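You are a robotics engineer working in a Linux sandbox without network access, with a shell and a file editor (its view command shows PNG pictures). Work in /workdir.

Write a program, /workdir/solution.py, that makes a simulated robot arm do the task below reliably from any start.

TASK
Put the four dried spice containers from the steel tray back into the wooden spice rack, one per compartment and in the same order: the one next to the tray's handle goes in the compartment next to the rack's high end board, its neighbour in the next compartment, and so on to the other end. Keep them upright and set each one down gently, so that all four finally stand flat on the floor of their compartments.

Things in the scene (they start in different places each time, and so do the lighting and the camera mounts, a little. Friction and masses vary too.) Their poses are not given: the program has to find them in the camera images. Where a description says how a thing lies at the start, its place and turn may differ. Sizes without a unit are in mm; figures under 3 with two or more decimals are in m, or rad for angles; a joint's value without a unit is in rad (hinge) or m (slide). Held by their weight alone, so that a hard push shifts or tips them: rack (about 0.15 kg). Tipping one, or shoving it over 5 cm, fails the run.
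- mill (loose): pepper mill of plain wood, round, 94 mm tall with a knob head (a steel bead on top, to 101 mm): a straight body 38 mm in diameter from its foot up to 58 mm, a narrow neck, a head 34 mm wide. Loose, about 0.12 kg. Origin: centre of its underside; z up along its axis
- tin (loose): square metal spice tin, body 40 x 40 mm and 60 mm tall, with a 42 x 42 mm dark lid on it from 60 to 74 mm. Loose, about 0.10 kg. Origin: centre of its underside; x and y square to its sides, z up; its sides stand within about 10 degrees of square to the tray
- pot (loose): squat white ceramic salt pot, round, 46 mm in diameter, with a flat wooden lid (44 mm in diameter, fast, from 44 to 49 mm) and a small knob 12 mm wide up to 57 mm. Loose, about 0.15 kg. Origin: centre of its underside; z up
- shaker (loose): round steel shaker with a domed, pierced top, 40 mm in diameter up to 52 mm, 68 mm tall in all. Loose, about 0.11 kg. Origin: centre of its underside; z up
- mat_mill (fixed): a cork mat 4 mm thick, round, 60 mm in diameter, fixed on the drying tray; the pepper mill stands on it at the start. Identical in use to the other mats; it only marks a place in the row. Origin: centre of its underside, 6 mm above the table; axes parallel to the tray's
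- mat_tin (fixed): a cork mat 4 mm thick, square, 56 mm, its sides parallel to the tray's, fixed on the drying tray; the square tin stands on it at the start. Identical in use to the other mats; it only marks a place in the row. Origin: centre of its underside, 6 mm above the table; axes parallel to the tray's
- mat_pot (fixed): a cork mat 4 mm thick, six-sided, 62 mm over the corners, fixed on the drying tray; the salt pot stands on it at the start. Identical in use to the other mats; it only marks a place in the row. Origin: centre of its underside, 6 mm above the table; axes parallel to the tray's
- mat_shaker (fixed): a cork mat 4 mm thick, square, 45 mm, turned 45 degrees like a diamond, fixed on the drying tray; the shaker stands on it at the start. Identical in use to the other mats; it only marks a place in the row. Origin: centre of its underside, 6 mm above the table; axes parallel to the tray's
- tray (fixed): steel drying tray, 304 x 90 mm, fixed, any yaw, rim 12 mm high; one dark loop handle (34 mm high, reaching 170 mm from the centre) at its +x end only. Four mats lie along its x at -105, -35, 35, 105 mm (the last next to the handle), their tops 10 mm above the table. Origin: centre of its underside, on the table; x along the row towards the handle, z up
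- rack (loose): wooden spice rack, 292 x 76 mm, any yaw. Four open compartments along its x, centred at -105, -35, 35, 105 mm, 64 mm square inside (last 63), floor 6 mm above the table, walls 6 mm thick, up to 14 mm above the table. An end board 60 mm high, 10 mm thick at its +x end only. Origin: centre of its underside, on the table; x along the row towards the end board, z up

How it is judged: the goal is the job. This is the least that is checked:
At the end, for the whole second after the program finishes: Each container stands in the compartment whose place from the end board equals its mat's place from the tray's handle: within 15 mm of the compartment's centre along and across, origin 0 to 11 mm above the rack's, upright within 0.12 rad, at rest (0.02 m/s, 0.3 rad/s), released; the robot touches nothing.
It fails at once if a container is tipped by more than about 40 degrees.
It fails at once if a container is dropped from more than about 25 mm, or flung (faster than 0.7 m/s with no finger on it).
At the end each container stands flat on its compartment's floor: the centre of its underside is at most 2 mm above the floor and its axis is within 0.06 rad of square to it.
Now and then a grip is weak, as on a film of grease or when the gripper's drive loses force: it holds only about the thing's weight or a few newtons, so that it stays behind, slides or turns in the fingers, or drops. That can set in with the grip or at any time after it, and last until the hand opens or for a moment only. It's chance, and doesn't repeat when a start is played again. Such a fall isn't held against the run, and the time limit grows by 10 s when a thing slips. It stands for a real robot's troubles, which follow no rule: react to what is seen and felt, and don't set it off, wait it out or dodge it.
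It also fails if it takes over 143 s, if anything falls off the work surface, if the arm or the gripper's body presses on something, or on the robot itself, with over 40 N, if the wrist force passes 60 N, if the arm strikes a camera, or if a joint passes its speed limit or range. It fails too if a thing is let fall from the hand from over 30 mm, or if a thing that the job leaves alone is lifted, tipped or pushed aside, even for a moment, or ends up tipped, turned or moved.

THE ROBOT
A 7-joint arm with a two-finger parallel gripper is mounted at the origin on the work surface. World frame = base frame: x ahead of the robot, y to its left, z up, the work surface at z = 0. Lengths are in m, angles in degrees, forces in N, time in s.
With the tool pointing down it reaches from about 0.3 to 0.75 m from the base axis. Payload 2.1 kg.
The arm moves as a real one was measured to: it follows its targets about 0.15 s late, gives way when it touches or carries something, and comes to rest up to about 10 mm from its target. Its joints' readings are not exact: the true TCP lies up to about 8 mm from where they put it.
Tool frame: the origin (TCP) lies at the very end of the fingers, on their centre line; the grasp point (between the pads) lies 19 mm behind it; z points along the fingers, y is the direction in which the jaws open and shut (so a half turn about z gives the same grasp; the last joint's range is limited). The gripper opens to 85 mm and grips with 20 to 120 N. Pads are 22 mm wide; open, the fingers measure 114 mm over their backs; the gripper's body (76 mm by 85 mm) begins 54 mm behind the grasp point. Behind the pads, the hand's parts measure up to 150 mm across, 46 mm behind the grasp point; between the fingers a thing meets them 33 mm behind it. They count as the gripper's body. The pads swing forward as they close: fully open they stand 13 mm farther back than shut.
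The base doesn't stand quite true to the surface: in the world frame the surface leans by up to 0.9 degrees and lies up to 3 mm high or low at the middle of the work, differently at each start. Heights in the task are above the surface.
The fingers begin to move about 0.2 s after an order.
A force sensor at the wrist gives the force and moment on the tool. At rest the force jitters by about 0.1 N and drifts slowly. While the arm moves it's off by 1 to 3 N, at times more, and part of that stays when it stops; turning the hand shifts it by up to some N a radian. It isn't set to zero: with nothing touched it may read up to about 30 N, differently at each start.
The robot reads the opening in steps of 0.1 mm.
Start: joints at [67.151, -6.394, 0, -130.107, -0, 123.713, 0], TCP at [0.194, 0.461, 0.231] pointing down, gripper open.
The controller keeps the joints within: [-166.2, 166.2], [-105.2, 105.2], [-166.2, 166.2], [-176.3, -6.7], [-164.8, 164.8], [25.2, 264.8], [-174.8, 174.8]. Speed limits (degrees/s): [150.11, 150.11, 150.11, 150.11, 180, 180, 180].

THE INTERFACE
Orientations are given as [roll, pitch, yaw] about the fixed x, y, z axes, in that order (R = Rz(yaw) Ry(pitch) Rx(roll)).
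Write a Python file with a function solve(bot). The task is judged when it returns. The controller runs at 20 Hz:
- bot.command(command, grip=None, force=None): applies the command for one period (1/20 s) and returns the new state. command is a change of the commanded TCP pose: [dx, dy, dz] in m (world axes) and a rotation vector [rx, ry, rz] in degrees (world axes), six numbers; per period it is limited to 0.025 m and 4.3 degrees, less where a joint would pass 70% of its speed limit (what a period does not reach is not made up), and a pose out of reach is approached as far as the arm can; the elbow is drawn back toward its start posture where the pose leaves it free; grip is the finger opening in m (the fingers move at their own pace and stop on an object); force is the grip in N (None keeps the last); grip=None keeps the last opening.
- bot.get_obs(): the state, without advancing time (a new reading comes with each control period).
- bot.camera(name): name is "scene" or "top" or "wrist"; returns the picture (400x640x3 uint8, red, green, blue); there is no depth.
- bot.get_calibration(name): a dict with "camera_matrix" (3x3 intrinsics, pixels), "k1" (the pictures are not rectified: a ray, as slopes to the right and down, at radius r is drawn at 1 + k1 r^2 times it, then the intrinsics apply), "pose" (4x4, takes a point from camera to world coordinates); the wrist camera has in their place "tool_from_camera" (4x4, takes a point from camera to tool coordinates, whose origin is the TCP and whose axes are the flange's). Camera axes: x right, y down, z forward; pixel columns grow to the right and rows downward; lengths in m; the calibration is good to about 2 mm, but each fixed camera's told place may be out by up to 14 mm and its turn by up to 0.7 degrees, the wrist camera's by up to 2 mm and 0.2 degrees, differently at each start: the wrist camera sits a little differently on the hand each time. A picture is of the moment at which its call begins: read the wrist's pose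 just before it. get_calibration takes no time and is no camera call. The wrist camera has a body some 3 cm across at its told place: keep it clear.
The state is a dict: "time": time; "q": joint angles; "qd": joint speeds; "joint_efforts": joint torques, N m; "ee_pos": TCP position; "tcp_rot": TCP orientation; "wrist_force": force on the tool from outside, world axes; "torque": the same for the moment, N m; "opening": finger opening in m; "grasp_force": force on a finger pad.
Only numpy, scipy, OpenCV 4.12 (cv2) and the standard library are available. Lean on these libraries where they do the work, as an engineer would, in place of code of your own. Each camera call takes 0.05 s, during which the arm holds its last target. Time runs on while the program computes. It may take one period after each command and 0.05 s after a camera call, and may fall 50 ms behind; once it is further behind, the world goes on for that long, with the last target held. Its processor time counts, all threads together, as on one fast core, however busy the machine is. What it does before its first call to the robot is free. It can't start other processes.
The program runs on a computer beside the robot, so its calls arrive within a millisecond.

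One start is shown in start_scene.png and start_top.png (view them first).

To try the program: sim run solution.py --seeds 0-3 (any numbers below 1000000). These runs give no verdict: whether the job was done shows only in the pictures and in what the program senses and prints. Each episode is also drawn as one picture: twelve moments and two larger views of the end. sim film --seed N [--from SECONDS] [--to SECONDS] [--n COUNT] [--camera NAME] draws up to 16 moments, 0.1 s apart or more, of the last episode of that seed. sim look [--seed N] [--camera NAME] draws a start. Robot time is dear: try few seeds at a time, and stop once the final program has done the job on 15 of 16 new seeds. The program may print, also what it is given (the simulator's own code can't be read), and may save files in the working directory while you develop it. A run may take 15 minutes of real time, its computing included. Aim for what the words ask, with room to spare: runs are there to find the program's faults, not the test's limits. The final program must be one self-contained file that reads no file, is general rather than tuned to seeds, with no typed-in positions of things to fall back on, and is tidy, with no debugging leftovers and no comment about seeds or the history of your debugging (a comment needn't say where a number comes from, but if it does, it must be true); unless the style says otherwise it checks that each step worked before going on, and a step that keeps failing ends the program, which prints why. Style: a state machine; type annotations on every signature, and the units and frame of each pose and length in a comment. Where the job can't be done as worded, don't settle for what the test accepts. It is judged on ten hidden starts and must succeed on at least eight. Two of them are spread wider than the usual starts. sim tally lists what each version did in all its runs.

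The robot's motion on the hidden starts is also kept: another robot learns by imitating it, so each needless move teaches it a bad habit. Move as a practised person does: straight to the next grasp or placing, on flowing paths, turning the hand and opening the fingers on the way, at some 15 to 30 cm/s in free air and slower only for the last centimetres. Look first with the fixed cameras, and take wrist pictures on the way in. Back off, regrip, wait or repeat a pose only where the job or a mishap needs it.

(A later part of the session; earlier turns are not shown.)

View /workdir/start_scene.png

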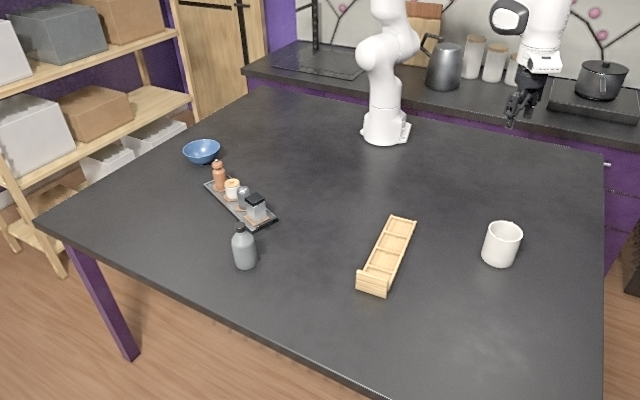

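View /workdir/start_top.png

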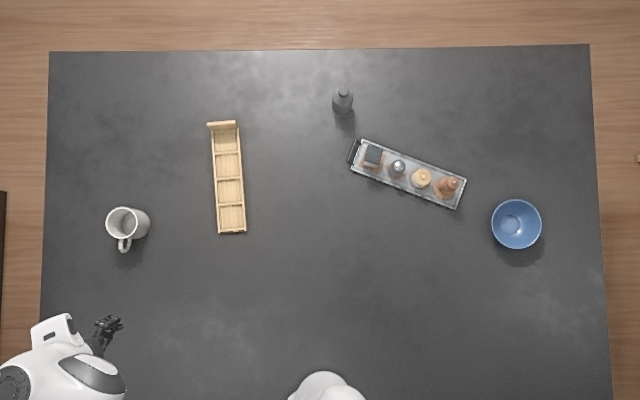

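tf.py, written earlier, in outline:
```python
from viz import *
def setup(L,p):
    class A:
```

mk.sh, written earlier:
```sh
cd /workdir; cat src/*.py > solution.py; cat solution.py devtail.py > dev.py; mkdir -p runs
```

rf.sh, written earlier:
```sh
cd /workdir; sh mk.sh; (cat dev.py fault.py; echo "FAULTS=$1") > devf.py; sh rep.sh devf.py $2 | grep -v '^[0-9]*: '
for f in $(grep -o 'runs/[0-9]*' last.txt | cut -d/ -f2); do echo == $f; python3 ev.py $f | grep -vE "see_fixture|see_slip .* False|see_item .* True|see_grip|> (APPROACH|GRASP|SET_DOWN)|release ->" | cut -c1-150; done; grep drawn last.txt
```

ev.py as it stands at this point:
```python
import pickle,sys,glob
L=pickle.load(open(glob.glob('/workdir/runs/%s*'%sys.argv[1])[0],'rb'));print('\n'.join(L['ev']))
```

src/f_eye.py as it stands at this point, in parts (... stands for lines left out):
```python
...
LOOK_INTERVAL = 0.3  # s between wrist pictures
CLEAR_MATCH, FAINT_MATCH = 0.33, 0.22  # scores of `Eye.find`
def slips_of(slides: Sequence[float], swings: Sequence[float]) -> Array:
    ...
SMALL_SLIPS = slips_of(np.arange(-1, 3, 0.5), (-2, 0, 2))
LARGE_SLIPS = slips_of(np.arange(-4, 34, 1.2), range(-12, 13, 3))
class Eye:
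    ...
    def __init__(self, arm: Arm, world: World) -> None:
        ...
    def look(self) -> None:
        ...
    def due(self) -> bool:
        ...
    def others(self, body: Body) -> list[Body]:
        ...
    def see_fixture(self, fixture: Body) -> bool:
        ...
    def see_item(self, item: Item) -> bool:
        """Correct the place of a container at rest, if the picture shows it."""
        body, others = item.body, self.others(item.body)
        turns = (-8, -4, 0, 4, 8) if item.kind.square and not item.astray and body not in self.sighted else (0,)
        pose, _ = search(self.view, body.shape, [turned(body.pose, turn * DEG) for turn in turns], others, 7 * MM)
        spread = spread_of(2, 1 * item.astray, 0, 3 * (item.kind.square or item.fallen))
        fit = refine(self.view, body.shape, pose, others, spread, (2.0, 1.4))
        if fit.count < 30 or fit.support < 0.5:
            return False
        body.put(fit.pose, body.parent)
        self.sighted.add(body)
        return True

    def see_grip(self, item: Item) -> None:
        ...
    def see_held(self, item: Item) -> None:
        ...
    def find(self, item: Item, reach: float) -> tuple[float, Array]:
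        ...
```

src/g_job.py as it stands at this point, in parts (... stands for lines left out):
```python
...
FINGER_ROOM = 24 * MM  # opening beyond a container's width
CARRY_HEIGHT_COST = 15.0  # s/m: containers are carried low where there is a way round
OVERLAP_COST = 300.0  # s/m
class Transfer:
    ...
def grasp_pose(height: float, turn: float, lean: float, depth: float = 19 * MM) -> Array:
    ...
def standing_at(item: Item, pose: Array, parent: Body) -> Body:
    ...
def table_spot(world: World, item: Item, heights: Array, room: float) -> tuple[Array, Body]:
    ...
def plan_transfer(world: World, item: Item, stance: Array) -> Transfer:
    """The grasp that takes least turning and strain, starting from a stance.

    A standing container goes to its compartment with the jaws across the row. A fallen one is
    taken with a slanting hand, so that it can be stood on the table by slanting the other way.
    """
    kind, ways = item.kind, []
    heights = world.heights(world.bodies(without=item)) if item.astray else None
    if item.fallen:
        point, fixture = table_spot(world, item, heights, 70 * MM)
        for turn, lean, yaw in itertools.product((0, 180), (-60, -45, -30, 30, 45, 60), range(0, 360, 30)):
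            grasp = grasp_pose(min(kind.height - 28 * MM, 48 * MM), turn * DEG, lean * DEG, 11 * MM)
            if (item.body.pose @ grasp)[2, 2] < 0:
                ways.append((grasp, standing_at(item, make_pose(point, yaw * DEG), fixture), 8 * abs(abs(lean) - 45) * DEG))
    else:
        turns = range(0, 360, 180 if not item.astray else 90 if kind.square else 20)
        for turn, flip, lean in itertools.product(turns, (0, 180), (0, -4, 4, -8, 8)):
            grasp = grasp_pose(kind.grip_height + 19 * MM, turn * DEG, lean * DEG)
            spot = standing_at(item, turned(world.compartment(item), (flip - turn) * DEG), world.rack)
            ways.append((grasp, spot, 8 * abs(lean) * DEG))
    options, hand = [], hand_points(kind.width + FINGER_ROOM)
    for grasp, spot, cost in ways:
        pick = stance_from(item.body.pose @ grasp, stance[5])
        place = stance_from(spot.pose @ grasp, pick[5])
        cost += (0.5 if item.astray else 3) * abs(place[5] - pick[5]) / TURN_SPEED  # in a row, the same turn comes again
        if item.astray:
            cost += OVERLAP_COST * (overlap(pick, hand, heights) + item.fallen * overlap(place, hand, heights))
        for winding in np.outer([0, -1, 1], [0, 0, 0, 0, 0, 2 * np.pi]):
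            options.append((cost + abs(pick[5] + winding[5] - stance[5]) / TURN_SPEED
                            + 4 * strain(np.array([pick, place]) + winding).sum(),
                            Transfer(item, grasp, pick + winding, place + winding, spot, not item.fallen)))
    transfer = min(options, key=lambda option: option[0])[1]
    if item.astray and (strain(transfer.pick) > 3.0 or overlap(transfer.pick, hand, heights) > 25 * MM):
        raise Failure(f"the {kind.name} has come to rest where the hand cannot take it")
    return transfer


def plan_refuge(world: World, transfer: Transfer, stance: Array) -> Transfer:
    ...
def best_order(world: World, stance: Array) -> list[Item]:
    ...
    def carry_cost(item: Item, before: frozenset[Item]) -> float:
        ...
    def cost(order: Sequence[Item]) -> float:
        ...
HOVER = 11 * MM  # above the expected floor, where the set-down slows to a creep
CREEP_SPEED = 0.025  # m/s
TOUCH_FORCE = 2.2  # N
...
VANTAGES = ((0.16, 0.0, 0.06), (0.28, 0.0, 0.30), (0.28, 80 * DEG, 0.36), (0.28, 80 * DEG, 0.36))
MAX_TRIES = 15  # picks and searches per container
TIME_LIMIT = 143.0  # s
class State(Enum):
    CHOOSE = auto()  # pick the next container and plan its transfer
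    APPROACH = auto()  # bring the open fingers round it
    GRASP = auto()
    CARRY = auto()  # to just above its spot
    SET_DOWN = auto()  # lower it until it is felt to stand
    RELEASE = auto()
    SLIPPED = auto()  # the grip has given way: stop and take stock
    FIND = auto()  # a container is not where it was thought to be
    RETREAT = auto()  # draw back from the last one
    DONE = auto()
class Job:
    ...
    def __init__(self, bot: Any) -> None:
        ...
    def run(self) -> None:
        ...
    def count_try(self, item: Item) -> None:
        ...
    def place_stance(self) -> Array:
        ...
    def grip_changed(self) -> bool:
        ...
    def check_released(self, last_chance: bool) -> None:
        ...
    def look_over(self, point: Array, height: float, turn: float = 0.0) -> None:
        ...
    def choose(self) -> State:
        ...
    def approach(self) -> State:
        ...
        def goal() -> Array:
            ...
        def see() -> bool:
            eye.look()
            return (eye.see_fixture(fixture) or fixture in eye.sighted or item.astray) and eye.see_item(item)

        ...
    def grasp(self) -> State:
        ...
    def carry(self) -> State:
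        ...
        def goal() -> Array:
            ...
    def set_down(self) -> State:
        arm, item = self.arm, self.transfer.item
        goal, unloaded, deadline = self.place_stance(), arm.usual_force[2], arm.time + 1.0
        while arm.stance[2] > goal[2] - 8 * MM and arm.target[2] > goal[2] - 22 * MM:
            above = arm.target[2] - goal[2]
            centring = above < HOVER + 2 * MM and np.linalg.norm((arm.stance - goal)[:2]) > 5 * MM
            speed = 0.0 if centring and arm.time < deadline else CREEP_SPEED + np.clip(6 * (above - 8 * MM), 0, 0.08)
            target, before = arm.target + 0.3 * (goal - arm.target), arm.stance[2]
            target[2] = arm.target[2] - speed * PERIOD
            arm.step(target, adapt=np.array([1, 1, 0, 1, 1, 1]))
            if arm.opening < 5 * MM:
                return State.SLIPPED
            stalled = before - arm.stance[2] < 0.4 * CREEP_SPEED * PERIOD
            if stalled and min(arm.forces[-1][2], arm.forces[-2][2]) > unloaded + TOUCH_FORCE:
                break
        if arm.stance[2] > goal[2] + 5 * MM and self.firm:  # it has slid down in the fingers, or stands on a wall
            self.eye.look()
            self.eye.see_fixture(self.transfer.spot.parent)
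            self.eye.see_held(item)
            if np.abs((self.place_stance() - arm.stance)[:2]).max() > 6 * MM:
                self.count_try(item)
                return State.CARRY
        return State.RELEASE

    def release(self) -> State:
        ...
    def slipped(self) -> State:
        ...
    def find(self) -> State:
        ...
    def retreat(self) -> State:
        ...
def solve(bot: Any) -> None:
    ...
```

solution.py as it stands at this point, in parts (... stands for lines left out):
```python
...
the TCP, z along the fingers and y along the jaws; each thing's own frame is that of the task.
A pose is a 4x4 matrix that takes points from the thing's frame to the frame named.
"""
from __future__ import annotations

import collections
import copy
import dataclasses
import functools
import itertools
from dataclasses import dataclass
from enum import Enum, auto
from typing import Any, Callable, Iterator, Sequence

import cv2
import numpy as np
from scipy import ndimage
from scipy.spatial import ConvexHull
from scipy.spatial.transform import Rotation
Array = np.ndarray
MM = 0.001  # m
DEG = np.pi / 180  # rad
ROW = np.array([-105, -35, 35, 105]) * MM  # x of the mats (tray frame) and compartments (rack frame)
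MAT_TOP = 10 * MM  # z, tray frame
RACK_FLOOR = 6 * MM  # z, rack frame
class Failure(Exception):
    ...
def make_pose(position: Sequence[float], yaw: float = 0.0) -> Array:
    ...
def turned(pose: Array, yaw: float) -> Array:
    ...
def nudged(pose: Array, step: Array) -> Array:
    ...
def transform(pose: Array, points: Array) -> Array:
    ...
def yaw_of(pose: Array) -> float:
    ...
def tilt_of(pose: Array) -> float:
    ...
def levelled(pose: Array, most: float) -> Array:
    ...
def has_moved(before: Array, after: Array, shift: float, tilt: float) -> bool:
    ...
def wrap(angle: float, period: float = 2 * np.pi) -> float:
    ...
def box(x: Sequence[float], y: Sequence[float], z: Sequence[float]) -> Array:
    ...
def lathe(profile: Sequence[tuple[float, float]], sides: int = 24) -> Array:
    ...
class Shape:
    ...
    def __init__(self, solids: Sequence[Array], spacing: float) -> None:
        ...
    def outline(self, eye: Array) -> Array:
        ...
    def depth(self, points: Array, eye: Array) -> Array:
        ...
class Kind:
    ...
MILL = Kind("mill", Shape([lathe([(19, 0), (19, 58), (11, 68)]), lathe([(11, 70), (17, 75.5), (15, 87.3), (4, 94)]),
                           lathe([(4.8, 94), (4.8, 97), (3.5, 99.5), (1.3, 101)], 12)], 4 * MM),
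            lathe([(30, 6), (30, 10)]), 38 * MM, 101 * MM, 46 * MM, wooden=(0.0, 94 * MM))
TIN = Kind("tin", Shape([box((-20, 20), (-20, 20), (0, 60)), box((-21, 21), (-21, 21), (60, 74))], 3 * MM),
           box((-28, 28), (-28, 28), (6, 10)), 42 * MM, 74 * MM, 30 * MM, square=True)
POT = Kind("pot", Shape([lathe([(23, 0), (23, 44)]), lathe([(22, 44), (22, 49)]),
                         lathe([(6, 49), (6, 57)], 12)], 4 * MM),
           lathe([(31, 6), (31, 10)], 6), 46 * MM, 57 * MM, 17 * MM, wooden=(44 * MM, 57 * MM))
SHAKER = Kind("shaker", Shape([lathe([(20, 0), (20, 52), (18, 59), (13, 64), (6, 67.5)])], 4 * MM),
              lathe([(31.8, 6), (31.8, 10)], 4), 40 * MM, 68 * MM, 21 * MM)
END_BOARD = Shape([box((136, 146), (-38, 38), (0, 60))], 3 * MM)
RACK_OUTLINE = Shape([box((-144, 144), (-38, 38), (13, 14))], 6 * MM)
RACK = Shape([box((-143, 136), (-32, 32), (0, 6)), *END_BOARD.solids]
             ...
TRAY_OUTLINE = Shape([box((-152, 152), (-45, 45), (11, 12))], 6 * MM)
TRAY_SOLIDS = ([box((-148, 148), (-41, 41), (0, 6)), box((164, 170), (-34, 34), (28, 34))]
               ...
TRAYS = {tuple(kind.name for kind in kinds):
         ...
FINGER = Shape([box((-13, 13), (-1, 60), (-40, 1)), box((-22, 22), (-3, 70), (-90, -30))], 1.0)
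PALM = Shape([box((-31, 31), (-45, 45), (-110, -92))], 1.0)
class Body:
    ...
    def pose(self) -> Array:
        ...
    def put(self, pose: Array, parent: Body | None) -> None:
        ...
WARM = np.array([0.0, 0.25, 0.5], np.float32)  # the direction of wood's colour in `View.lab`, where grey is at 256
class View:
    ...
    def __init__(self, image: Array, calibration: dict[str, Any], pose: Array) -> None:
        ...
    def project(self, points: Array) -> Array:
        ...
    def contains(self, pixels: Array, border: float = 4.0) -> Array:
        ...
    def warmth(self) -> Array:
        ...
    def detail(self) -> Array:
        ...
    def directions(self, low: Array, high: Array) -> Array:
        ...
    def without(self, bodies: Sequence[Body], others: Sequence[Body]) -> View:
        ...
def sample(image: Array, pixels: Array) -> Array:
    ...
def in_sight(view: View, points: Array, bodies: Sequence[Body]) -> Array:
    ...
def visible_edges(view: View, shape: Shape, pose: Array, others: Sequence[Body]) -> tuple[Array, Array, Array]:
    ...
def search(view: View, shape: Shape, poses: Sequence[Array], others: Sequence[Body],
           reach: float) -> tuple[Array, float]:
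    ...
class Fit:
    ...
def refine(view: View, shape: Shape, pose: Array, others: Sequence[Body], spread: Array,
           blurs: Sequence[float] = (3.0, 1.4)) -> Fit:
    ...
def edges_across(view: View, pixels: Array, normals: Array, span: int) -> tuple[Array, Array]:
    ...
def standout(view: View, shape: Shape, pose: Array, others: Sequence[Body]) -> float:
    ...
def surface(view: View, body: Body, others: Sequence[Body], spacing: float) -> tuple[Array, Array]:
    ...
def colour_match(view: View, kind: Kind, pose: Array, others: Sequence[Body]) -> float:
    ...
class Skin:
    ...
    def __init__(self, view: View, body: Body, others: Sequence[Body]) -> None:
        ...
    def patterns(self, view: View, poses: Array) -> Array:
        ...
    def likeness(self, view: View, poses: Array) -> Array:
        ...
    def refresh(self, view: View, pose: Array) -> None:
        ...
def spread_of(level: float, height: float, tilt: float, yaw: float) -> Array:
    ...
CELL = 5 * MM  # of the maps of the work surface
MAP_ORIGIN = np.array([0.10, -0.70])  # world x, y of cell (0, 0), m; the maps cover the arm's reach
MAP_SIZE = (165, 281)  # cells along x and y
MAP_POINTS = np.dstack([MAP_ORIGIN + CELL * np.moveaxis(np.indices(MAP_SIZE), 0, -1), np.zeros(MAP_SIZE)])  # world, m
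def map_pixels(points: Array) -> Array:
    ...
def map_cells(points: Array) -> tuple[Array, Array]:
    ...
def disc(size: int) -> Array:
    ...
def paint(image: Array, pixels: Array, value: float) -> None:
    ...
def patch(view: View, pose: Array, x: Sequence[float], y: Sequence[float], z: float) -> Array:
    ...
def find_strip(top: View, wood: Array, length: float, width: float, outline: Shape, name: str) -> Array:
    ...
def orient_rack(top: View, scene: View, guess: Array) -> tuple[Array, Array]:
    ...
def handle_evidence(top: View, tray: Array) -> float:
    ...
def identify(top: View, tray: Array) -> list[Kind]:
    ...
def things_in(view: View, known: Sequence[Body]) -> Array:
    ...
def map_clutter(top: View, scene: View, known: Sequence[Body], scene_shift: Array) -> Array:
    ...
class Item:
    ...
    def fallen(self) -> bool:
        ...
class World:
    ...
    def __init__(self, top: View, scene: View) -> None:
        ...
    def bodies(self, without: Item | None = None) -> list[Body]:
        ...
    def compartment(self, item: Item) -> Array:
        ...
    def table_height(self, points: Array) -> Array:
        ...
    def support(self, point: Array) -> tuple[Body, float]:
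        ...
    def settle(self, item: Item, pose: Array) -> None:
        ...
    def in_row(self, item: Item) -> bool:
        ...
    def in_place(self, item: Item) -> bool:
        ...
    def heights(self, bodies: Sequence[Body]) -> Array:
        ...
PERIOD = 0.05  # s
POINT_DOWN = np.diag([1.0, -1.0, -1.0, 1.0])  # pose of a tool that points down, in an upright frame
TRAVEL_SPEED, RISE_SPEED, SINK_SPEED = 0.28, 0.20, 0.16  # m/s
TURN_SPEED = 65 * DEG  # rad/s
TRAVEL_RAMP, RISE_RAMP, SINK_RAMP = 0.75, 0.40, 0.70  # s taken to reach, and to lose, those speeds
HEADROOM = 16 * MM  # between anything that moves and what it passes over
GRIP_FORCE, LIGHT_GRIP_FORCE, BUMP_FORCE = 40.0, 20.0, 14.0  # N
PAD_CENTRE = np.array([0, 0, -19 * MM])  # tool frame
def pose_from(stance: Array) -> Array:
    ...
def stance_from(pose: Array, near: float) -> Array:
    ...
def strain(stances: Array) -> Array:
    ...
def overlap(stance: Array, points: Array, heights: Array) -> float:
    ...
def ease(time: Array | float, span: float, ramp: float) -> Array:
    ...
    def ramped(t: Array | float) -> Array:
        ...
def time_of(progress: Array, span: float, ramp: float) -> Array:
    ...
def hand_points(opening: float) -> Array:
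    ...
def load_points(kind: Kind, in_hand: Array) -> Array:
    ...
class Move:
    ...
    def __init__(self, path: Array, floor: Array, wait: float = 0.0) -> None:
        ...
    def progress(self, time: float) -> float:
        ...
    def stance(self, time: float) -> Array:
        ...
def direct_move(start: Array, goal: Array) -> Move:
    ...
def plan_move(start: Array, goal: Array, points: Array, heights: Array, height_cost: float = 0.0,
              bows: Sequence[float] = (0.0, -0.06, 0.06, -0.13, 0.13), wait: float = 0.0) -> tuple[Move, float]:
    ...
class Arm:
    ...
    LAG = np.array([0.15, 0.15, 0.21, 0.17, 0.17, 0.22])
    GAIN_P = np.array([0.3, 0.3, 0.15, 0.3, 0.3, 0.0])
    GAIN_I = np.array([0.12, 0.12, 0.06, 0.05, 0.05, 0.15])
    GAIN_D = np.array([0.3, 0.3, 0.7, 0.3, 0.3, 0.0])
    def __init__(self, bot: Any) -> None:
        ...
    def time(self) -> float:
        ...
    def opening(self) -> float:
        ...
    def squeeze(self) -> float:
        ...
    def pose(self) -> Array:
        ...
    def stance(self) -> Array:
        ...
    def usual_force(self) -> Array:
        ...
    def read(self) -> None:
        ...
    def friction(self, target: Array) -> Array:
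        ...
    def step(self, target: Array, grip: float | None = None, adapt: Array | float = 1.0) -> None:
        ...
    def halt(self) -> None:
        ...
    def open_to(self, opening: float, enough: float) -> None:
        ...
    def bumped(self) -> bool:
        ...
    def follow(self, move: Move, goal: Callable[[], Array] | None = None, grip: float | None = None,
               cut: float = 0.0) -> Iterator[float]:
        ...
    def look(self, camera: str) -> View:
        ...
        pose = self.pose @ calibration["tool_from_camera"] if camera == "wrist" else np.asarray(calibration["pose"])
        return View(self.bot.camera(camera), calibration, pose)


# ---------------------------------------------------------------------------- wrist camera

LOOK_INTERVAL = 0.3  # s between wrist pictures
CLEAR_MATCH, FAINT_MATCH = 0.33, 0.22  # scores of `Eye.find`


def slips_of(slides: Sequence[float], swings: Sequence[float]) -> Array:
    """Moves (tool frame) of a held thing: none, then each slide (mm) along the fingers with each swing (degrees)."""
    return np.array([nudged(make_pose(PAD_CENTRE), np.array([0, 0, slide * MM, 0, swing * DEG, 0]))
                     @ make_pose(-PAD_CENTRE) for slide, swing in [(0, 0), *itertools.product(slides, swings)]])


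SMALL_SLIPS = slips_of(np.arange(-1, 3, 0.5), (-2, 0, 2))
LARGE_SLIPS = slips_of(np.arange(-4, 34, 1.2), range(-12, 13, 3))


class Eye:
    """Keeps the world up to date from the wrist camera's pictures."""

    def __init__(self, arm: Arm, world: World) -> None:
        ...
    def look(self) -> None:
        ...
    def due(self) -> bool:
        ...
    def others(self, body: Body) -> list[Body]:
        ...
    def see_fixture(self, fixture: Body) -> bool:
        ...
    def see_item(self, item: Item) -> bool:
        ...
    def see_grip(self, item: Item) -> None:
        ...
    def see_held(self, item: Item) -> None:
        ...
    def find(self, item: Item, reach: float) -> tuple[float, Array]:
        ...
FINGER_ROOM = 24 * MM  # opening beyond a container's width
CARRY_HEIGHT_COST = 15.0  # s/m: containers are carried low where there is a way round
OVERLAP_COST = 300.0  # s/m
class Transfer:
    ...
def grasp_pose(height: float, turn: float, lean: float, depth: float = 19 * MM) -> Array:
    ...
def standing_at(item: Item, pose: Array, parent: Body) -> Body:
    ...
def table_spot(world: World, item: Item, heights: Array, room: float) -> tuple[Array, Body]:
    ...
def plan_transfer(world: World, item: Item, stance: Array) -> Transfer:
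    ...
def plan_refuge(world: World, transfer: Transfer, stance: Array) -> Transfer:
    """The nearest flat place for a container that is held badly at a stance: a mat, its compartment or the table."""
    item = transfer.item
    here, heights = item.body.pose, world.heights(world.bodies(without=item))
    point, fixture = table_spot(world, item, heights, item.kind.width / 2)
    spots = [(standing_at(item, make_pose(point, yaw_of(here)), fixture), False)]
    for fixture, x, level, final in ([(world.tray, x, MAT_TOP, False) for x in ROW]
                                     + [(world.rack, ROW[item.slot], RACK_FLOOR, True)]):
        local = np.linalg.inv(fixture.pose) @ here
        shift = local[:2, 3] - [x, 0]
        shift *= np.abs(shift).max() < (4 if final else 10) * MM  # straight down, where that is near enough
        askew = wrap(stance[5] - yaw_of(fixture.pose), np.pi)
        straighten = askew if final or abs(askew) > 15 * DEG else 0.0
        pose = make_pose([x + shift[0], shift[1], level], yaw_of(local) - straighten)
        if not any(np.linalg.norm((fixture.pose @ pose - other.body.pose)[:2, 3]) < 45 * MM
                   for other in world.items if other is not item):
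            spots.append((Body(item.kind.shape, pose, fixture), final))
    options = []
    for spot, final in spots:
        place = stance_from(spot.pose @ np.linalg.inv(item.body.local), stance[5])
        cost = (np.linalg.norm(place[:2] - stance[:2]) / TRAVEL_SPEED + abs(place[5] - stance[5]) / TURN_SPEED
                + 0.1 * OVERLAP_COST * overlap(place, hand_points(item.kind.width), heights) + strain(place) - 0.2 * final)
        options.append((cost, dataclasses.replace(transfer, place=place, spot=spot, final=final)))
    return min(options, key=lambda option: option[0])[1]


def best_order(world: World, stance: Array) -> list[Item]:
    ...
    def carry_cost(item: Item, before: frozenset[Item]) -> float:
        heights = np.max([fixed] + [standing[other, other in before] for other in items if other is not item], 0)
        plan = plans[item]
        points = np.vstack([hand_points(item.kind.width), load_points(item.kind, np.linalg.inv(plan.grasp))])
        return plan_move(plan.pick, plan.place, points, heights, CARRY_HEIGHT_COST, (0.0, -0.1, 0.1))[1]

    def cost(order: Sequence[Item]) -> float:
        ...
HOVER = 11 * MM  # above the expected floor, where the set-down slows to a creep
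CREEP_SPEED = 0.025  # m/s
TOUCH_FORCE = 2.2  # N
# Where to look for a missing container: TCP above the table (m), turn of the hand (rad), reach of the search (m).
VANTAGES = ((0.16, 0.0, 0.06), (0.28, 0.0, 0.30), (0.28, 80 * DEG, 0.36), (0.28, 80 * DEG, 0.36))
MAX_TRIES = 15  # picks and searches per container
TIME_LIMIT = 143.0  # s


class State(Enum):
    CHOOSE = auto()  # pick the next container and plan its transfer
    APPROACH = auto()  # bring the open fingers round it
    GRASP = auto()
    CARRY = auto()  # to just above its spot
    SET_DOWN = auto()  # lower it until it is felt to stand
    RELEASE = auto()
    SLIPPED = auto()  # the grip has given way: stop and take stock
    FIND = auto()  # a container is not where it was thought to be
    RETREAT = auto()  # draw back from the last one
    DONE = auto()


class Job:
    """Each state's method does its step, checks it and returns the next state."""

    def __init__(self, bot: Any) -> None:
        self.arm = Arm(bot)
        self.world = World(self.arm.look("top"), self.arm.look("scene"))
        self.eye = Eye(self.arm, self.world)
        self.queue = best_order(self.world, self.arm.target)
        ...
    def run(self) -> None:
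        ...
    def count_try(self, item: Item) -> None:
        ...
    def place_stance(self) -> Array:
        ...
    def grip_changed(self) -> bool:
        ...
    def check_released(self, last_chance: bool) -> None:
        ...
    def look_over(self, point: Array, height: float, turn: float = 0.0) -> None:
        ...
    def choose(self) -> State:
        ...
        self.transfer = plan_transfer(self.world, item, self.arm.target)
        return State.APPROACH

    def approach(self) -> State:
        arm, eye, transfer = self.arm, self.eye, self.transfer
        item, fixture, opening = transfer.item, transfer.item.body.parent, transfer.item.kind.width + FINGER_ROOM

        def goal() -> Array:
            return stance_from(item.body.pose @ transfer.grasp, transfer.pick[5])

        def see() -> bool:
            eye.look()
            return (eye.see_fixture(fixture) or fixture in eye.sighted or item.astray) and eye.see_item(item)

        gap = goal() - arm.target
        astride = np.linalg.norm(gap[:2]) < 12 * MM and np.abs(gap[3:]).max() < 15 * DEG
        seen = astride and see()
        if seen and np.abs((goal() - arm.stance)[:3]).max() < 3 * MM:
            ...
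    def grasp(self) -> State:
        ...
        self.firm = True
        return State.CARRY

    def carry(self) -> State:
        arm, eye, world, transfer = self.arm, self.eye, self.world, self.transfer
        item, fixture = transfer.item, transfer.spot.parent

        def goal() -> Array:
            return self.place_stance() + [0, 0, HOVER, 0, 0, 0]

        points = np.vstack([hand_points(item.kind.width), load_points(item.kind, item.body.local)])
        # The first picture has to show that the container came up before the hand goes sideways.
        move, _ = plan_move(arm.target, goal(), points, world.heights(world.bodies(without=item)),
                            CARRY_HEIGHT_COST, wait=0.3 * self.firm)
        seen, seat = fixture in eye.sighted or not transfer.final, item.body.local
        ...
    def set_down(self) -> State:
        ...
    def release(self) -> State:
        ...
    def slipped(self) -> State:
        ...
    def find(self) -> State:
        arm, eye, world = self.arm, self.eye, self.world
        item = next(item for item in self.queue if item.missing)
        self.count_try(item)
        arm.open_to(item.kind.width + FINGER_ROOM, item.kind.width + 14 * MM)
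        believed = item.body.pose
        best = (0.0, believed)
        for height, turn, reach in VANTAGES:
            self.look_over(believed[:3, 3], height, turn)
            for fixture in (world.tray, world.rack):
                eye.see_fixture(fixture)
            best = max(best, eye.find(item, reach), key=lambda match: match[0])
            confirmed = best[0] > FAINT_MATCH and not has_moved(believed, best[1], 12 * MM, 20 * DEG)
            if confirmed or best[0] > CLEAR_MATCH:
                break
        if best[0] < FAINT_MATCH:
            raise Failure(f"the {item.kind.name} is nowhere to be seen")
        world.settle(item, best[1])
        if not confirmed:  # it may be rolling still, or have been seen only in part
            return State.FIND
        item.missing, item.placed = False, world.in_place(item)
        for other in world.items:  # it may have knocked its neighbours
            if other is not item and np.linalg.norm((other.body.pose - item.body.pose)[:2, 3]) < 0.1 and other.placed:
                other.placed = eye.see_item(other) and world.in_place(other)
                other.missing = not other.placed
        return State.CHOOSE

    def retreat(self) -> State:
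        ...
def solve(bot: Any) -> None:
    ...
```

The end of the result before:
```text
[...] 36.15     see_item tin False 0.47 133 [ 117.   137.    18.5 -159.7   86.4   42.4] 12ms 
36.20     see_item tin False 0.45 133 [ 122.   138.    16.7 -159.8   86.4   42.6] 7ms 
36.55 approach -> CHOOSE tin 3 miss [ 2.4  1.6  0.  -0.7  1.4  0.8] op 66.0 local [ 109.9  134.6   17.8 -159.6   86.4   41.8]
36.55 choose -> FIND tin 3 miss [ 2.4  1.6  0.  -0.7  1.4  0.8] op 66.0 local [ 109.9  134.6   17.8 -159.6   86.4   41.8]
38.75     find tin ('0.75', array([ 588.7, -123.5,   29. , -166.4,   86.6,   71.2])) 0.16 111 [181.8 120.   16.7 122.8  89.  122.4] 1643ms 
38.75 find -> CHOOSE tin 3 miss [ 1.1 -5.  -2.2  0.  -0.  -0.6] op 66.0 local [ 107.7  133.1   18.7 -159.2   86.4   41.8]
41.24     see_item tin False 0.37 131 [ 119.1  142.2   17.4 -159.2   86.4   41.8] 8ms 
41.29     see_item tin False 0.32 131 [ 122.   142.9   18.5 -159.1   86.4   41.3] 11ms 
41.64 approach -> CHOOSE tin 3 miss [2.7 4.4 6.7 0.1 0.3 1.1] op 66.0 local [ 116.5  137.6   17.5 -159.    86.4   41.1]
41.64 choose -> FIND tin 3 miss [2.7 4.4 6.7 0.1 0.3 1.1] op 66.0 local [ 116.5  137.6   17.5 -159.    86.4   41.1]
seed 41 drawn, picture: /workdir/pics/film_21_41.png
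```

```bash
cd /workdir && python3 ev.py 23072378 | sed -n '/^11.03/,/^14/p' | cut -c1-170| head -30; cat > ov.py <<'E'
from tf import *
L=pickle.load(open(glob.glob('/workdir/runs/%s*'%sys.argv[1])[0],'rb'));ims=[]
for t in map(float,sys.argv[2:]):
    p=min(L['pics'],key=lambda p:abs(p[1]['time']-t));w,e=setup(L,p);im=draw(p[2],e.view,w.bodies(),[e.hand,*e.fingers],1);cv2.putText(im,'%.2f'%p[1]['time'],(5,20),0,.7,(0,255,0));ims.append(im)
while len(ims)%3:ims.append(0*ims[0])
cv2.imwrite('m.png',np.vstack([np.hstack(ims[i:i+3]) for i in range(0,len(ims),3)]))
E
python3 ov.py 23072378 11.9 12.25 12.55 12.85 13.15 13.45
```

View /workdir/m.png

```text
11.03     see_fixture tray True 0.89 187 [675.5  77.4   6.1  -0.6   0.6 117.4] 12ms 
11.03     see_fixture rack True 0.79 175 [ 581.7 -294.8   12.3   -0.8   -0.4   36.5] 15ms 
11.03     find tin ('0.76', array([ 588.7, -123.7,   29.1, -171.5,   87. ,   66.3])) 0.15 88 [198.1 135.6  16.5  94.6  89.5  96.5] 1563ms 
11.03 find -> CHOOSE tin 3 miss [-3.8  1.5 -0.6  0.7  0.3 -0.1] op 66.0 local [ 107.5  133.2   17.9 -163.4   86.9   37.9]
11.03 choose -> APPROACH tin 3 miss [-3.8  1.5 -0.6  0.7  0.3 -0.1] op 66.0 local [ 107.5  133.2   17.9 -163.4   86.9   37.9]
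11.99     see_fixture rack True 0.75 175 [ 581.5 -294.4   12.8   -0.8   -0.6   36.5] 15ms 
11.99     see_item tin True 0.97 104 [ 107.7  132.5   17.3 -163.4   86.9   37.6] 8ms 
12.29     see_fixture rack True 0.73 177 [ 581.4 -294.7   12.7   -0.9   -0.6   36.5] 24ms 
12.29     see_item tin True 0.99 104 [ 107.7  132.6   16.7 -163.4   86.9   37.7] 7ms 
12.59     see_fixture rack True 0.68 173 [ 581.3 -294.7   10.1   -1.    -0.9   36.6] 19ms 
12.59     see_item tin True 0.96 104 [ 108.6  133.2   16.3 -163.4   86.9   37.3] 8ms 
12.89     see_fixture rack True 0.75 176 [ 580.1 -293.9    7.8   -0.9   -0.2   36.2] 19ms 
12.89     see_item tin True 0.70 146 [ 109.9  134.5   16.8 -163.5   86.9   37.9] 12ms 
13.19     see_fixture rack True 0.86 156 [ 583.1 -292.2    5.    -1.    -0.2   36.9] 20ms 
13.19     see_item tin True 0.58 133 [ 120.1  137.    15.8 -163.6   86.9   38.5] 7ms 
13.49     see_fixture rack True 0.86 92 [ 584.3 -291.8    5.7   -0.9   -0.1   37.2] 27ms 
13.49     see_item tin False 0.39 131 [ 130.8  138.9   16.2 -163.4   86.9   37.8] 11ms 
13.54     see_fixture rack False 0.87 78 [ 584.2 -292.     6.1   -1.     0.1   37.2] 27ms 
13.54     see_item tin False 0.34 124 [ 135.8  141.5   17.6 -163.6   86.9   38.8] 11ms 
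13.89 approach -> CHOOSE tin 3 miss [ 3.9  3.2  4.9 -0.5  0.1  0.9] op 66.0 local [ 120.1  137.    15.8 -163.6   86.9   38.5]
13.89 choose -> FIND tin 3 miss [ 3.9  3.2  4.9 -0.5  0.1  0.9] op 66.0 local [ 120.1  137.    15.8 -163.6   86.9   38.5]
16.24     see_fixture tray True 0.87 199 [675.8  78.1   5.5  -0.6   0.6 117.4] 11ms 
16.24     see_fixture rack True 0.80 163 [ 582.1 -295.1   12.5   -1.3   -0.    36.6] 12ms 
16.24     find tin ('0.77', array([ 588.7, -123.7,   29.4, -173.8,   86.9,   63.7])) 0.46 177 [65.4 30.9 26.7 74.6 82.3 74.7] 1227ms 
16.24 find -> FIND tin 3 miss [ 1.2 -4.9 -2.4 -0.  -0.1 -0.6] op 66.0 local [ 107.6  133.3   19.9 -161.1   86.3   39.7]
18.15     see_fixture tray True 0.91 185 [675.9  77.8   5.4  -0.6   0.6 117.5] 20ms 
18.15     see_fixture rack True 0.73 183 [ 581.7 -294.8   13.1   -1.3   -0.3   36.5] 20ms 
18.15     find tin ('0.76', array([ 588.8, -123.7,   29.4, -170.3,   86.8,   67.3])) 0.06 81 [197.5 123.8  16.5  88.4  88.8  87.3] 1703ms 
18.15 find -> CHOOSE tin 3 miss [-0.  -1.5 -1.5  0.2  0.8  0.1] op 66.0 local [ 107.6  133.    18.7 -159.1   86.4   42. ]
18.15 choose -> APPROACH tin 3 miss [-0.  -1.5 -1.5  0.2  0.8  0.1] op 66.0 local [ 107.6  133.    18.7 -159.1   86.4   42. ]
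```

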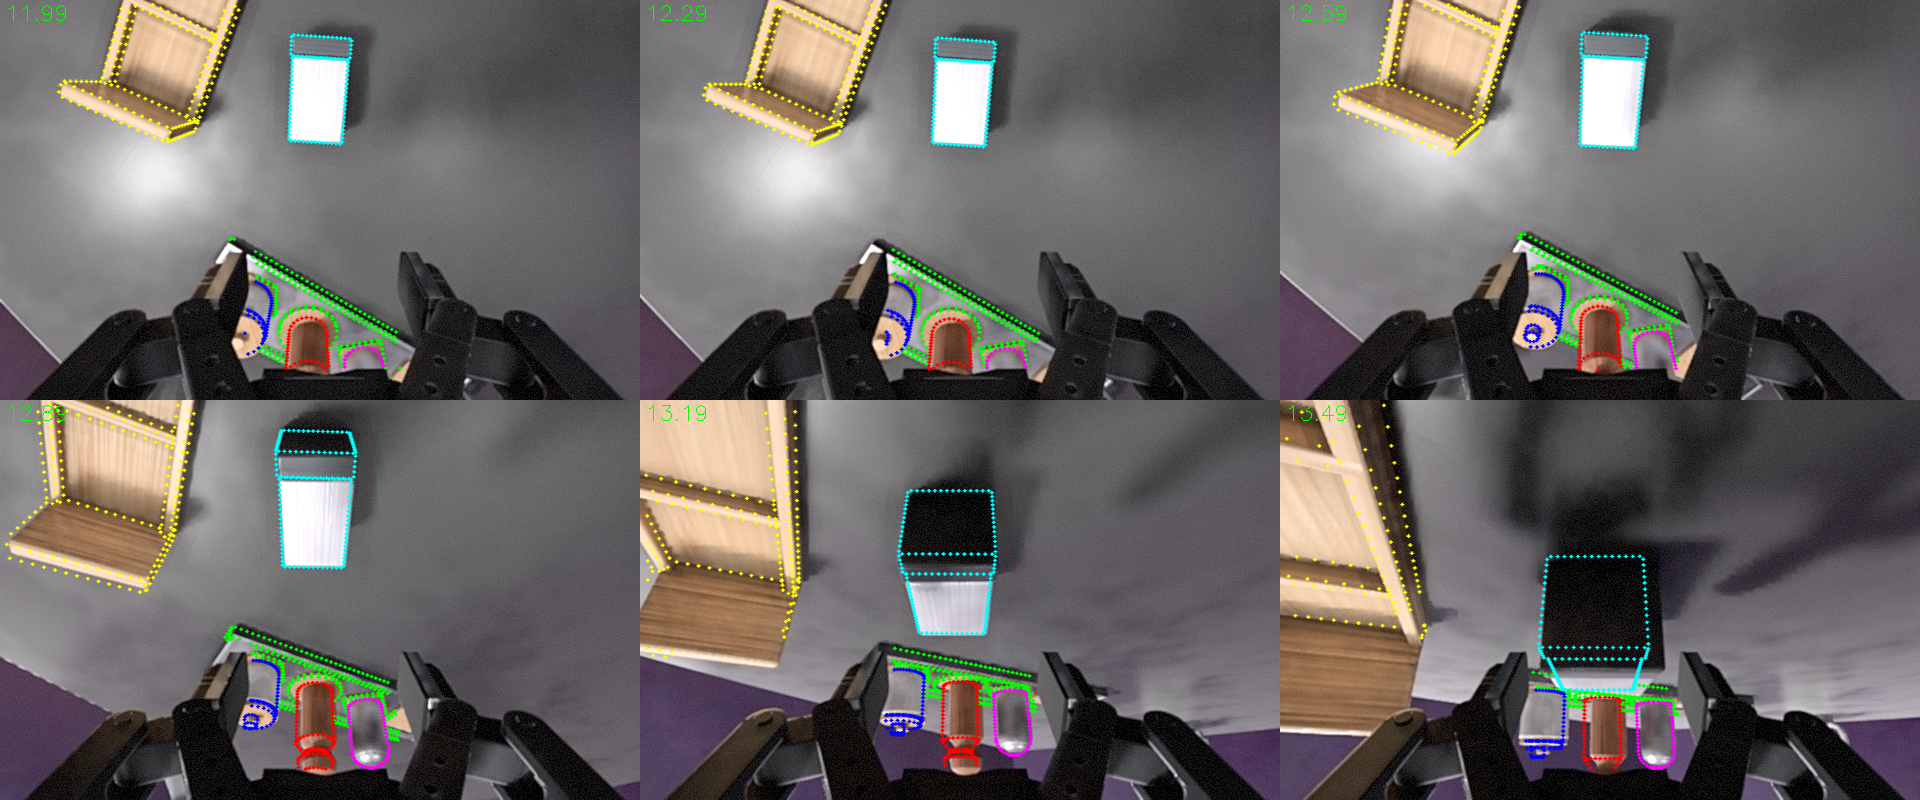

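```bash
cd /workdir && python3 - <<'E'
def sub(s,a,b):
    assert s.count(a)==1,(s.count(a),a);return s.replace(a,b)
def between(s,a,b):return s[s.index(a):s.index(b,s.index(a))]
p='src/f_eye.py';s=open(p).read()
s=s.replace(between(s,"        turns = (-8, -4","        fit = refine(self.view, body.shape, pose, others, spread, (2.0"),'''        if item.astray:
            guesses = [make_pose([0, 0, lift * MM]) @ body.pose for lift in (0, -4, 4)]
            spread = spread_of(2, 3, 1.0 * item.fallen, 3 * (item.kind.square or item.fallen))
        else:
            turns = (-8, -4, 0, 4, 8) if item.kind.square and body not in self.sighted else (0,)
            guesses, spread = [turned(body.pose, turn * DEG) for turn in turns], spread_of(2, 0, 0, 3 * item.kind.square)
        pose, _ = search(self.view, body.shape, guesses, others, 7 * MM)
''')
open(p,'w').write(s)
p='src/g_job.py';s=open(p).read()
s=sub(s,"(eye.see_fixture(fixture) or fixture in eye.sighted or item.astray) and","(item.astray or eye.see_fixture(fixture) or fixture in eye.sighted) and")
s=sub(s,"goal[2] - 8 * MM and arm.target[2] > goal[2] - 22 * MM","goal[2] - 10 * MM and arm.target[2] > goal[2] - 24 * MM")
open(p,'w').write(s)
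E
sh rf.sh "dict(tin=(.5,.008,.6),shaker=(.6,.008,.6))" 41
```

```text
seed 41: ran (78.01 s, 8.96 s of it while the program computed)
  peaks (forces smoothed over 0.04 s; joint_speed as a share of its limit): {'wrist_N': 6.93, 'joint_speed': 0.69}
    All four containers stand in the rack.
    [('pot', 1, True, [6.1, -1.7]), ('mill', 1, True, [1.0, -0.8]), ('shaker', 5, True, [-1.5, 0.5]), ('tin', 5, True, [-0.6, -0.7])] t=76.4
    /workdir/runs/23256322.pkl
1 run
== 23256322
3.83 grasp -> CARRY tin 3 miss [ 3.   3.7  1.1  0.3 -0.6 -0.3] op 41.5 local [ -1.3  -0.6  31.2 180.    0.    0. ]
5.38 FAULT
5.63 carry -> SLIPPED tin 3 miss [-10.   33.8   0.5   0.2   1.   10.9] op 47.5 inrack [ 77.4 170.1  90.7  -0.    1.1  34.1]
6.53 set_down -> SLIPPED tin 3 miss [ 0.1 -0.7 16.3 -0.2  0.3 -1.2] op 0.5 inrack [ 51.5 132.3  48.7  -0.2   0.3  22.9]
6.83 slipped -> CHOOSE tin 3 miss [ 0.2 -0.9 -0.9 -0.1  0.1 -0.9] op 0.0 local [-137.6  118.6   52.5    0.1    0.7 -117. ]
6.83 choose -> FIND tin 3 miss [ 0.2 -0.9 -0.9 -0.1  0.1 -0.9] op 0.0 local [-137.6  118.6   52.5    0.1    0.7 -117. ]
8.93     find tin ('0.78', array([ 593. , -124.3,   28.8,   19.2,   89.6,  -99. ])) 0.24 174 [-179.9   58.2   19.8 -150.    89.1  126.6] 1815ms 
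8.93 find -> FIND tin 3 miss [-0.1 -0.1 -1.3 -0.1 -0.5 -0.2] op 66.0 local [108.7 130.7  21.6 -58.4  89.4 147.3]
11.04     find tin ('0.76', array([ 594.1, -123.5,   29.4,  175.7,   86.7,   57.9])) 0.15 92 [199.2 132.5  16.1  78.6  89.2  82.4] 2420ms 
11.04 find -> CHOOSE tin 3 miss [-3.7  1.5 -0.6  0.8  0.3 -0.1] op 66.0 local [ 112.   129.9   17.4 -164.9   86.7   40.8]
14.36 grasp -> CARRY tin 3 miss [ 3.2  1.8  8.6 -0.2 -1.1  0. ] op 41.5 local [ 25.9  -0.8  25.1 180.  -45.  180. ]
17.86 set_down -> RELEASE tin 3 miss [-2.8 -1.2  8.5  0.3  1.3 -0. ] op 41.5 inrack [   3.   128.8   -7.    -1.1   -1.4 -156.6]
20.81 grasp -> CARRY tin 3 miss [ 0.7  1.5  3.6 -0.5 -0.3 -0.1] op 41.8 local [ -0.6  -0.7  33.1 180.    0.  180. ]
23.81 set_down -> RELEASE tin 3 miss [ 1.3  0.9  7.   0.5 -0.3 -0.3] op 41.8 inrack [  1.7   0.3  -4.7  -0.5   0.3 179.7]
25.01     see_item pot False 0.00 0 [-105.    0.   10.    0.    0.   -0.] 0ms 
27.51 grasp -> CARRY pot 0 miss [-0.2 -2.1  3.8  0.2  0.6  0.4] op 44.6 local [  1.4  -1.1  21.1 180.    0.    0. ]
31.26 set_down -> RELEASE pot 0 miss [ 1.4  1.5  9.  -0.4 -0.5 -0.5] op 44.6 inrack [ 2.2  0.2  0.6 -0.4 -0.5 -0.5]
33.26     see_item mill False 0.00 9 [-35.   0.  10.   0.   0.  -0.] 0ms 
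35.36 grasp -> CARRY mill 1 miss [ 1.8 -1.9  0.4  0.5  0.6  0.4] op 35.6 local [  2.8  -1.   46.7 180.    0.    0. ]
37.81 carry -> SLIPPED mill 1 miss [-3.9  6.   6.9 -0.3  0.4  2.4] op 36.6 inrack [ 0.1  6.6 30.  -0.4  0.3  2.5]
38.11 slipped -> CARRY mill 1 miss [-0.6  1.6  1.5 -0.8  0.2  0.6] op 35.0 local [  2.8  -1.   51.1 180.    0.    0. ]
39.86 set_down -> RELEASE mill 1 miss [ 0.4 -0.2  5.3 -0.3 -0.3 -0.1] op 35.0 inrack [ 0.4 -0.7  0.4 -0.3 -0.3 -0.1]
42.06     see_item shaker False 0.00 3 [35.  0. 10.  0.  0.  0.] 0ms 
43.91 grasp -> CARRY shaker 2 miss [ 2.  -2.2  2.3 -0.1  0.6  0.5] op 38.7 local [  3.7  -1.1  23.3 180.    0.    0. ]
45.51 FAULT
45.76 carry -> SLIPPED shaker 2 miss [-10.6  36.    2.4   0.2   1.1   9.6] op 44.7 inrack [ 55.  124.7  39.9   0.1   0.8  22.6]
46.61 set_down -> SLIPPED shaker 2 miss [-2.7 -3.2  2.8 -1.   0.6 -1.5] op 4.7 inrack [27.8 85.1  6.2  0.1 -0.1 11.1]
46.91 slipped -> CHOOSE shaker 2 miss [ 1.2 -0.6  4.  -0.9  0.2 -1. ] op 0.0 local [ 62.8  85.1  12.2   1.3   0.3 -36.3]
46.91 choose -> FIND shaker 2 miss [ 1.2 -0.6  4.  -0.9  0.2 -1. ] op 0.0 local [ 62.8  85.1  12.2   1.3   0.3 -36.3]
49.16     find shaker ('0.27', array([ 487.2, -197.1,   31.4, -175.6,   89.2, -152.6])) 0.31 61 [ 101.8   64.4   21.8 -104.    88.8   76.9] 642ms 
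51.17     find shaker ('0.24', array([ 543.6, -157.6,   32.1, -174.6,   89.6,   24.9])) 0.00 11 [457.5  87.1  21.  -27.5  88.7  68.5] 3238ms 
54.99     find shaker ('0.29', array([ 547.4, -163.6,   31. ,  172.1,   89.7,   15.4])) 0.00 10 [ 523.1   71.6   20.1 -159.1   88.7   69. ] 4486ms 
59.45     find shaker ('0.22', array([ 543.6, -158.1,   32.2,  179.9,   89.7,   19.2])) 0.00 0 [ 347.8 -228.8   14.2    9.2   88.7   69.3] 3375ms 
59.45 find -> FIND shaker 2 miss [-1.1  0.4 -0.1  0.8  0.1 -0.4] op 64.0 local [  51.3  127.3   20.5 -110.4   88.6   57.1]
63.14     find shaker ('0.26', array([ 544.2, -158.9,   31. , -176.9,   87.8,   28.4])) 0.25 60 [ 100.4   66.8   21.2 -119.7   88.6   59.7] 651ms 
63.14 find -> CHOOSE shaker 2 miss [-1.4  1.1  4.2 -0.1 -0.3 -0.2] op 64.0 local [  50.1  131.5   20.8 -152.8   87.2   16.4]
63.92     see_item shaker False 0.48 60 [  51.4  133.8   13.  -153.8   87.1   15.7] 10ms 
64.22     see_item shaker False 0.42 60 [  54.   134.2   10.7 -154.8   87.    13.8] 3ms 
65.87 grasp -> CARRY shaker 2 miss [ 1.1 -0.9 14.  -1.3  3.3 -0. ] op 38.4 local [  18.7   -1.    26.6 -180.   -45.  -180. ]
69.12 set_down -> RELEASE shaker 2 miss [ 0.8 -3.3  0.5  3.3 -2.1 -0.1] op 38.4 inrack [ 15.3 128.8  -5.6  -3.7   2.3 171.5]
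69.59     see_item shaker False 0.46 54 [ 50.2 130.8  -2.8  -1.3   0.3 171.6] 15ms 
70.79     see_item shaker False 0.83 24 [ 51.2 130.1  -6.4  -1.3   0.3 171.6] 11ms 
72.34 grasp -> CARRY shaker 2 miss [ 0.8  0.3  3.6 -1.6 -0.8 -0.1] op 39.1 local [ -0.7  -0.8  24.4 180.    0.  180. ]
75.04 set_down -> RELEASE shaker 2 miss [-0.9  0.3  7.7  0.6  0.1  0.4] op 39.1 inrack [  -0.5    1.1   -1.9   -0.6   -0.1 -179.6]
75.29 choose -> RETREAT shaker 2 miss [-0.3  0.2  1.2  0.5 -0.   0.4] op 45.0 local [  34.5    1.1    6.     0.     0.  -179.6]
76.44 retreat -> CHOOSE shaker 2 miss [-2.6  1.1 -3.1  0.8  0.2 -0. ] op 64.0 local [  33.5    0.5    6.     0.     0.  -179.6]
76.44 choose -> RETREAT shaker 2 miss [-2.6  1.1 -3.1  0.8  0.2 -0. ] op 64.0 local [  33.5    0.5    6.     0.     0.  -179.6]
76.44 retreat -> DONE shaker 2 miss [-2.6  1.1 -3.1  0.8  0.2 -0. ] op 64.0 local [  33.5    0.5    6.     0.     0.  -179.6]
seed 41 drawn, picture: /workdir/pics/film_22_41.png
```

```bash
cd /workdir && python3 - <<'E'
def sub(s,a,b):
    assert s.count(a)==1,(s.count(a),a);return s.replace(a,b)
def between(s,a,b):return s[s.index(a):s.index(b,s.index(a))]
p='src/g_job.py';s=open(p).read()
s=s.replace(between(s,"        believed = item.body.pose\n","        item.missing, item.placed = False"),'''        point, best = item.body.pose[:3, 3], (0.0, item.body.pose)
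        for height, turn, reach in VANTAGES:
            self.look_over(point, height, turn)
            for fixture in (world.tray, world.rack):
                eye.see_fixture(fixture)
            score, pose = eye.find(item, reach)
            confirmed = score > FAINT_MATCH and not has_moved(best[1], pose, 12 * MM, 20 * DEG)
            if confirmed or score > best[0]:
                best = (score, pose)
            if confirmed or score > CLEAR_MATCH:
                break
        if best[0] < FAINT_MATCH:
            raise Failure(f"the {item.kind.name} is nowhere to be seen")
        world.settle(item, best[1])
        if not confirmed:  # it may be rolling still, or have been seen only in part
            return State.FIND
''')
for n,d in dict(choose="Take up the next container that is not in its compartment, and plan its transfer.",
 approach="Bring the open fingers round the container, correcting the goal from pictures taken on the way.",
 grasp="Close the fingers, and check their force and opening against the container's width.",
 carry="Take the container to just above its spot, watching the grip by touch and by sight.",
 set_down="Lower the container until the wrist feels it stand, and check that this is at floor level.",
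 release="Open the fingers. The container is looked at as the hand leaves it.",
 slipped="Stop after a grip has given way; then go on, put the container down nearby, or look for it.",
 find="Look for a container that is not where it was thought to be, until two sightings agree.",
 retreat="Rise clear of the last container and check it.").items():
    s=sub(s,f"    def {n}(self) -> State:\n",f'    def {n}(self) -> State:\n        """{d}"""\n')
s=s.replace(between(s,"class State(Enum):","class Job"),'''class State(Enum):
    """The steps of the job. Without a mishap, each container goes once from CHOOSE to RELEASE."""
    CHOOSE = auto()
    APPROACH = auto()
    GRASP = auto()
    CARRY = auto()
    SET_DOWN = auto()
    RELEASE = auto()
    SLIPPED = auto()
    FIND = auto()
    RETREAT = auto()
    DONE = auto()


''')
s=sub(s,"        def goal() -> Array:\n            return stance_from(item.body.pose",'        def goal() -> Array:\n            """The stance at the grasp, as last seen."""\n            return stance_from(item.body.pose')
s=sub(s,"        def see() -> bool:\n",'        def see() -> bool:\n            """Take a picture; whether it shows the container."""\n')
s=sub(s,"        def goal() -> Array:\n            return self.place",'        def goal() -> Array:\n            """The stance just above the spot, as last seen."""\n            return self.place')
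s=sub(s,"-> float:\n        heights = np.max([fixed]",'-> float:\n        """Cost (s) of carrying a container once those in `before` have been moved."""\n        heights = np.max([fixed]')
s=sub(s,"-> float:\n        starts =",'-> float:\n        """Cost (s) of the whole job in an order."""\n        starts =')
s=s.replace("dataclasses.replace(","replace(")
open(p,'w').write(s)
p='src/a_head.py';s=open(p).read()
s=sub(s,"import dataclasses\n","");s=sub(s,"from dataclasses import dataclass","from dataclasses import dataclass, replace")
open(p,'w').write(s)
p='src/f_eye.py';s=open(p).read()
s=sub(s,"0.33, 0.22","0.33, 0.18");s=sub(s,"np.arange(-4, 34, 1.2)","np.arange(-4, 40, 1.2)")
open(p,'w').write(s)
E
sh mk.sh; awk 'length>120{print FILENAME":"FNR": "$0}' src/*.py; python3 -m pyflakes solution.py; python3 - <<'E'
import ast,re
src=open('/workdir/solution.py').read();t=ast.parse(src)
for n in ast.walk(t):
    if isinstance(n,(ast.FunctionDef,ast.ClassDef)):
        if len(re.findall(r'\b'+n.name+r'\b',src))<2:print('unused',n.name)
        if not ast.get_docstring(n) and n.name!='__init__':print('nodoc',n.name)
    if isinstance(n,ast.FunctionDef):
        if n.returns is None or any(a.annotation is None and a.arg!='self' for a in n.args.args):print('ann',n.name)
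    if isinstance(n,ast.Name) and isinstance(n.ctx,ast.Store) and n.id!='_' and len(re.findall(r'\b'+n.id+r'\b',src))<2:print('unused',n.id)
    if isinstance(n,ast.alias) and len(re.findall(r'\b'+(n.asname or n.name)+r'\b',src))<2:print('imp',n.name)
E
```

```text
src/c_vision.py:57:             cv2.polylines(view.heeded, np.stack([pixels - along, pixels + along], 1).round().astype(np.int32), False, 0, 4)
src/f_eye.py:71:             guesses, spread = [turned(body.pose, turn * DEG) for turn in turns], spread_of(2, 0, 0, 3 * item.kind.square)
src/f_eye.py:109:         tiles = tiles[ndimage.map_coordinates(cv2.blur(edgy * 1.0, (91, 91)), view.project(tiles).T[::-1], order=0) > 0.01]
src/g_job.py:57:                 ways.append((grasp, standing_at(item, make_pose(point, yaw * DEG), fixture), 8 * abs(abs(lean) - 45) * DEG))
src/g_job.py:68:         cost += (0.5 if item.astray else 3) * abs(place[5] - pick[5]) / TURN_SPEED  # in a row, the same turn comes again
src/g_job.py:102:                 + 0.1 * OVERLAP_COST * overlap(place, hand_points(item.kind.width), heights) + strain(place) - 0.2 * final)
src/g_job.py:210:         yaw = np.clip(arm.target[5] + np.copysign(turn, bearing - arm.target[5]), bearing - 140 * DEG, bearing + 140 * DEG)
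imp annotations
nodoc ramped
```

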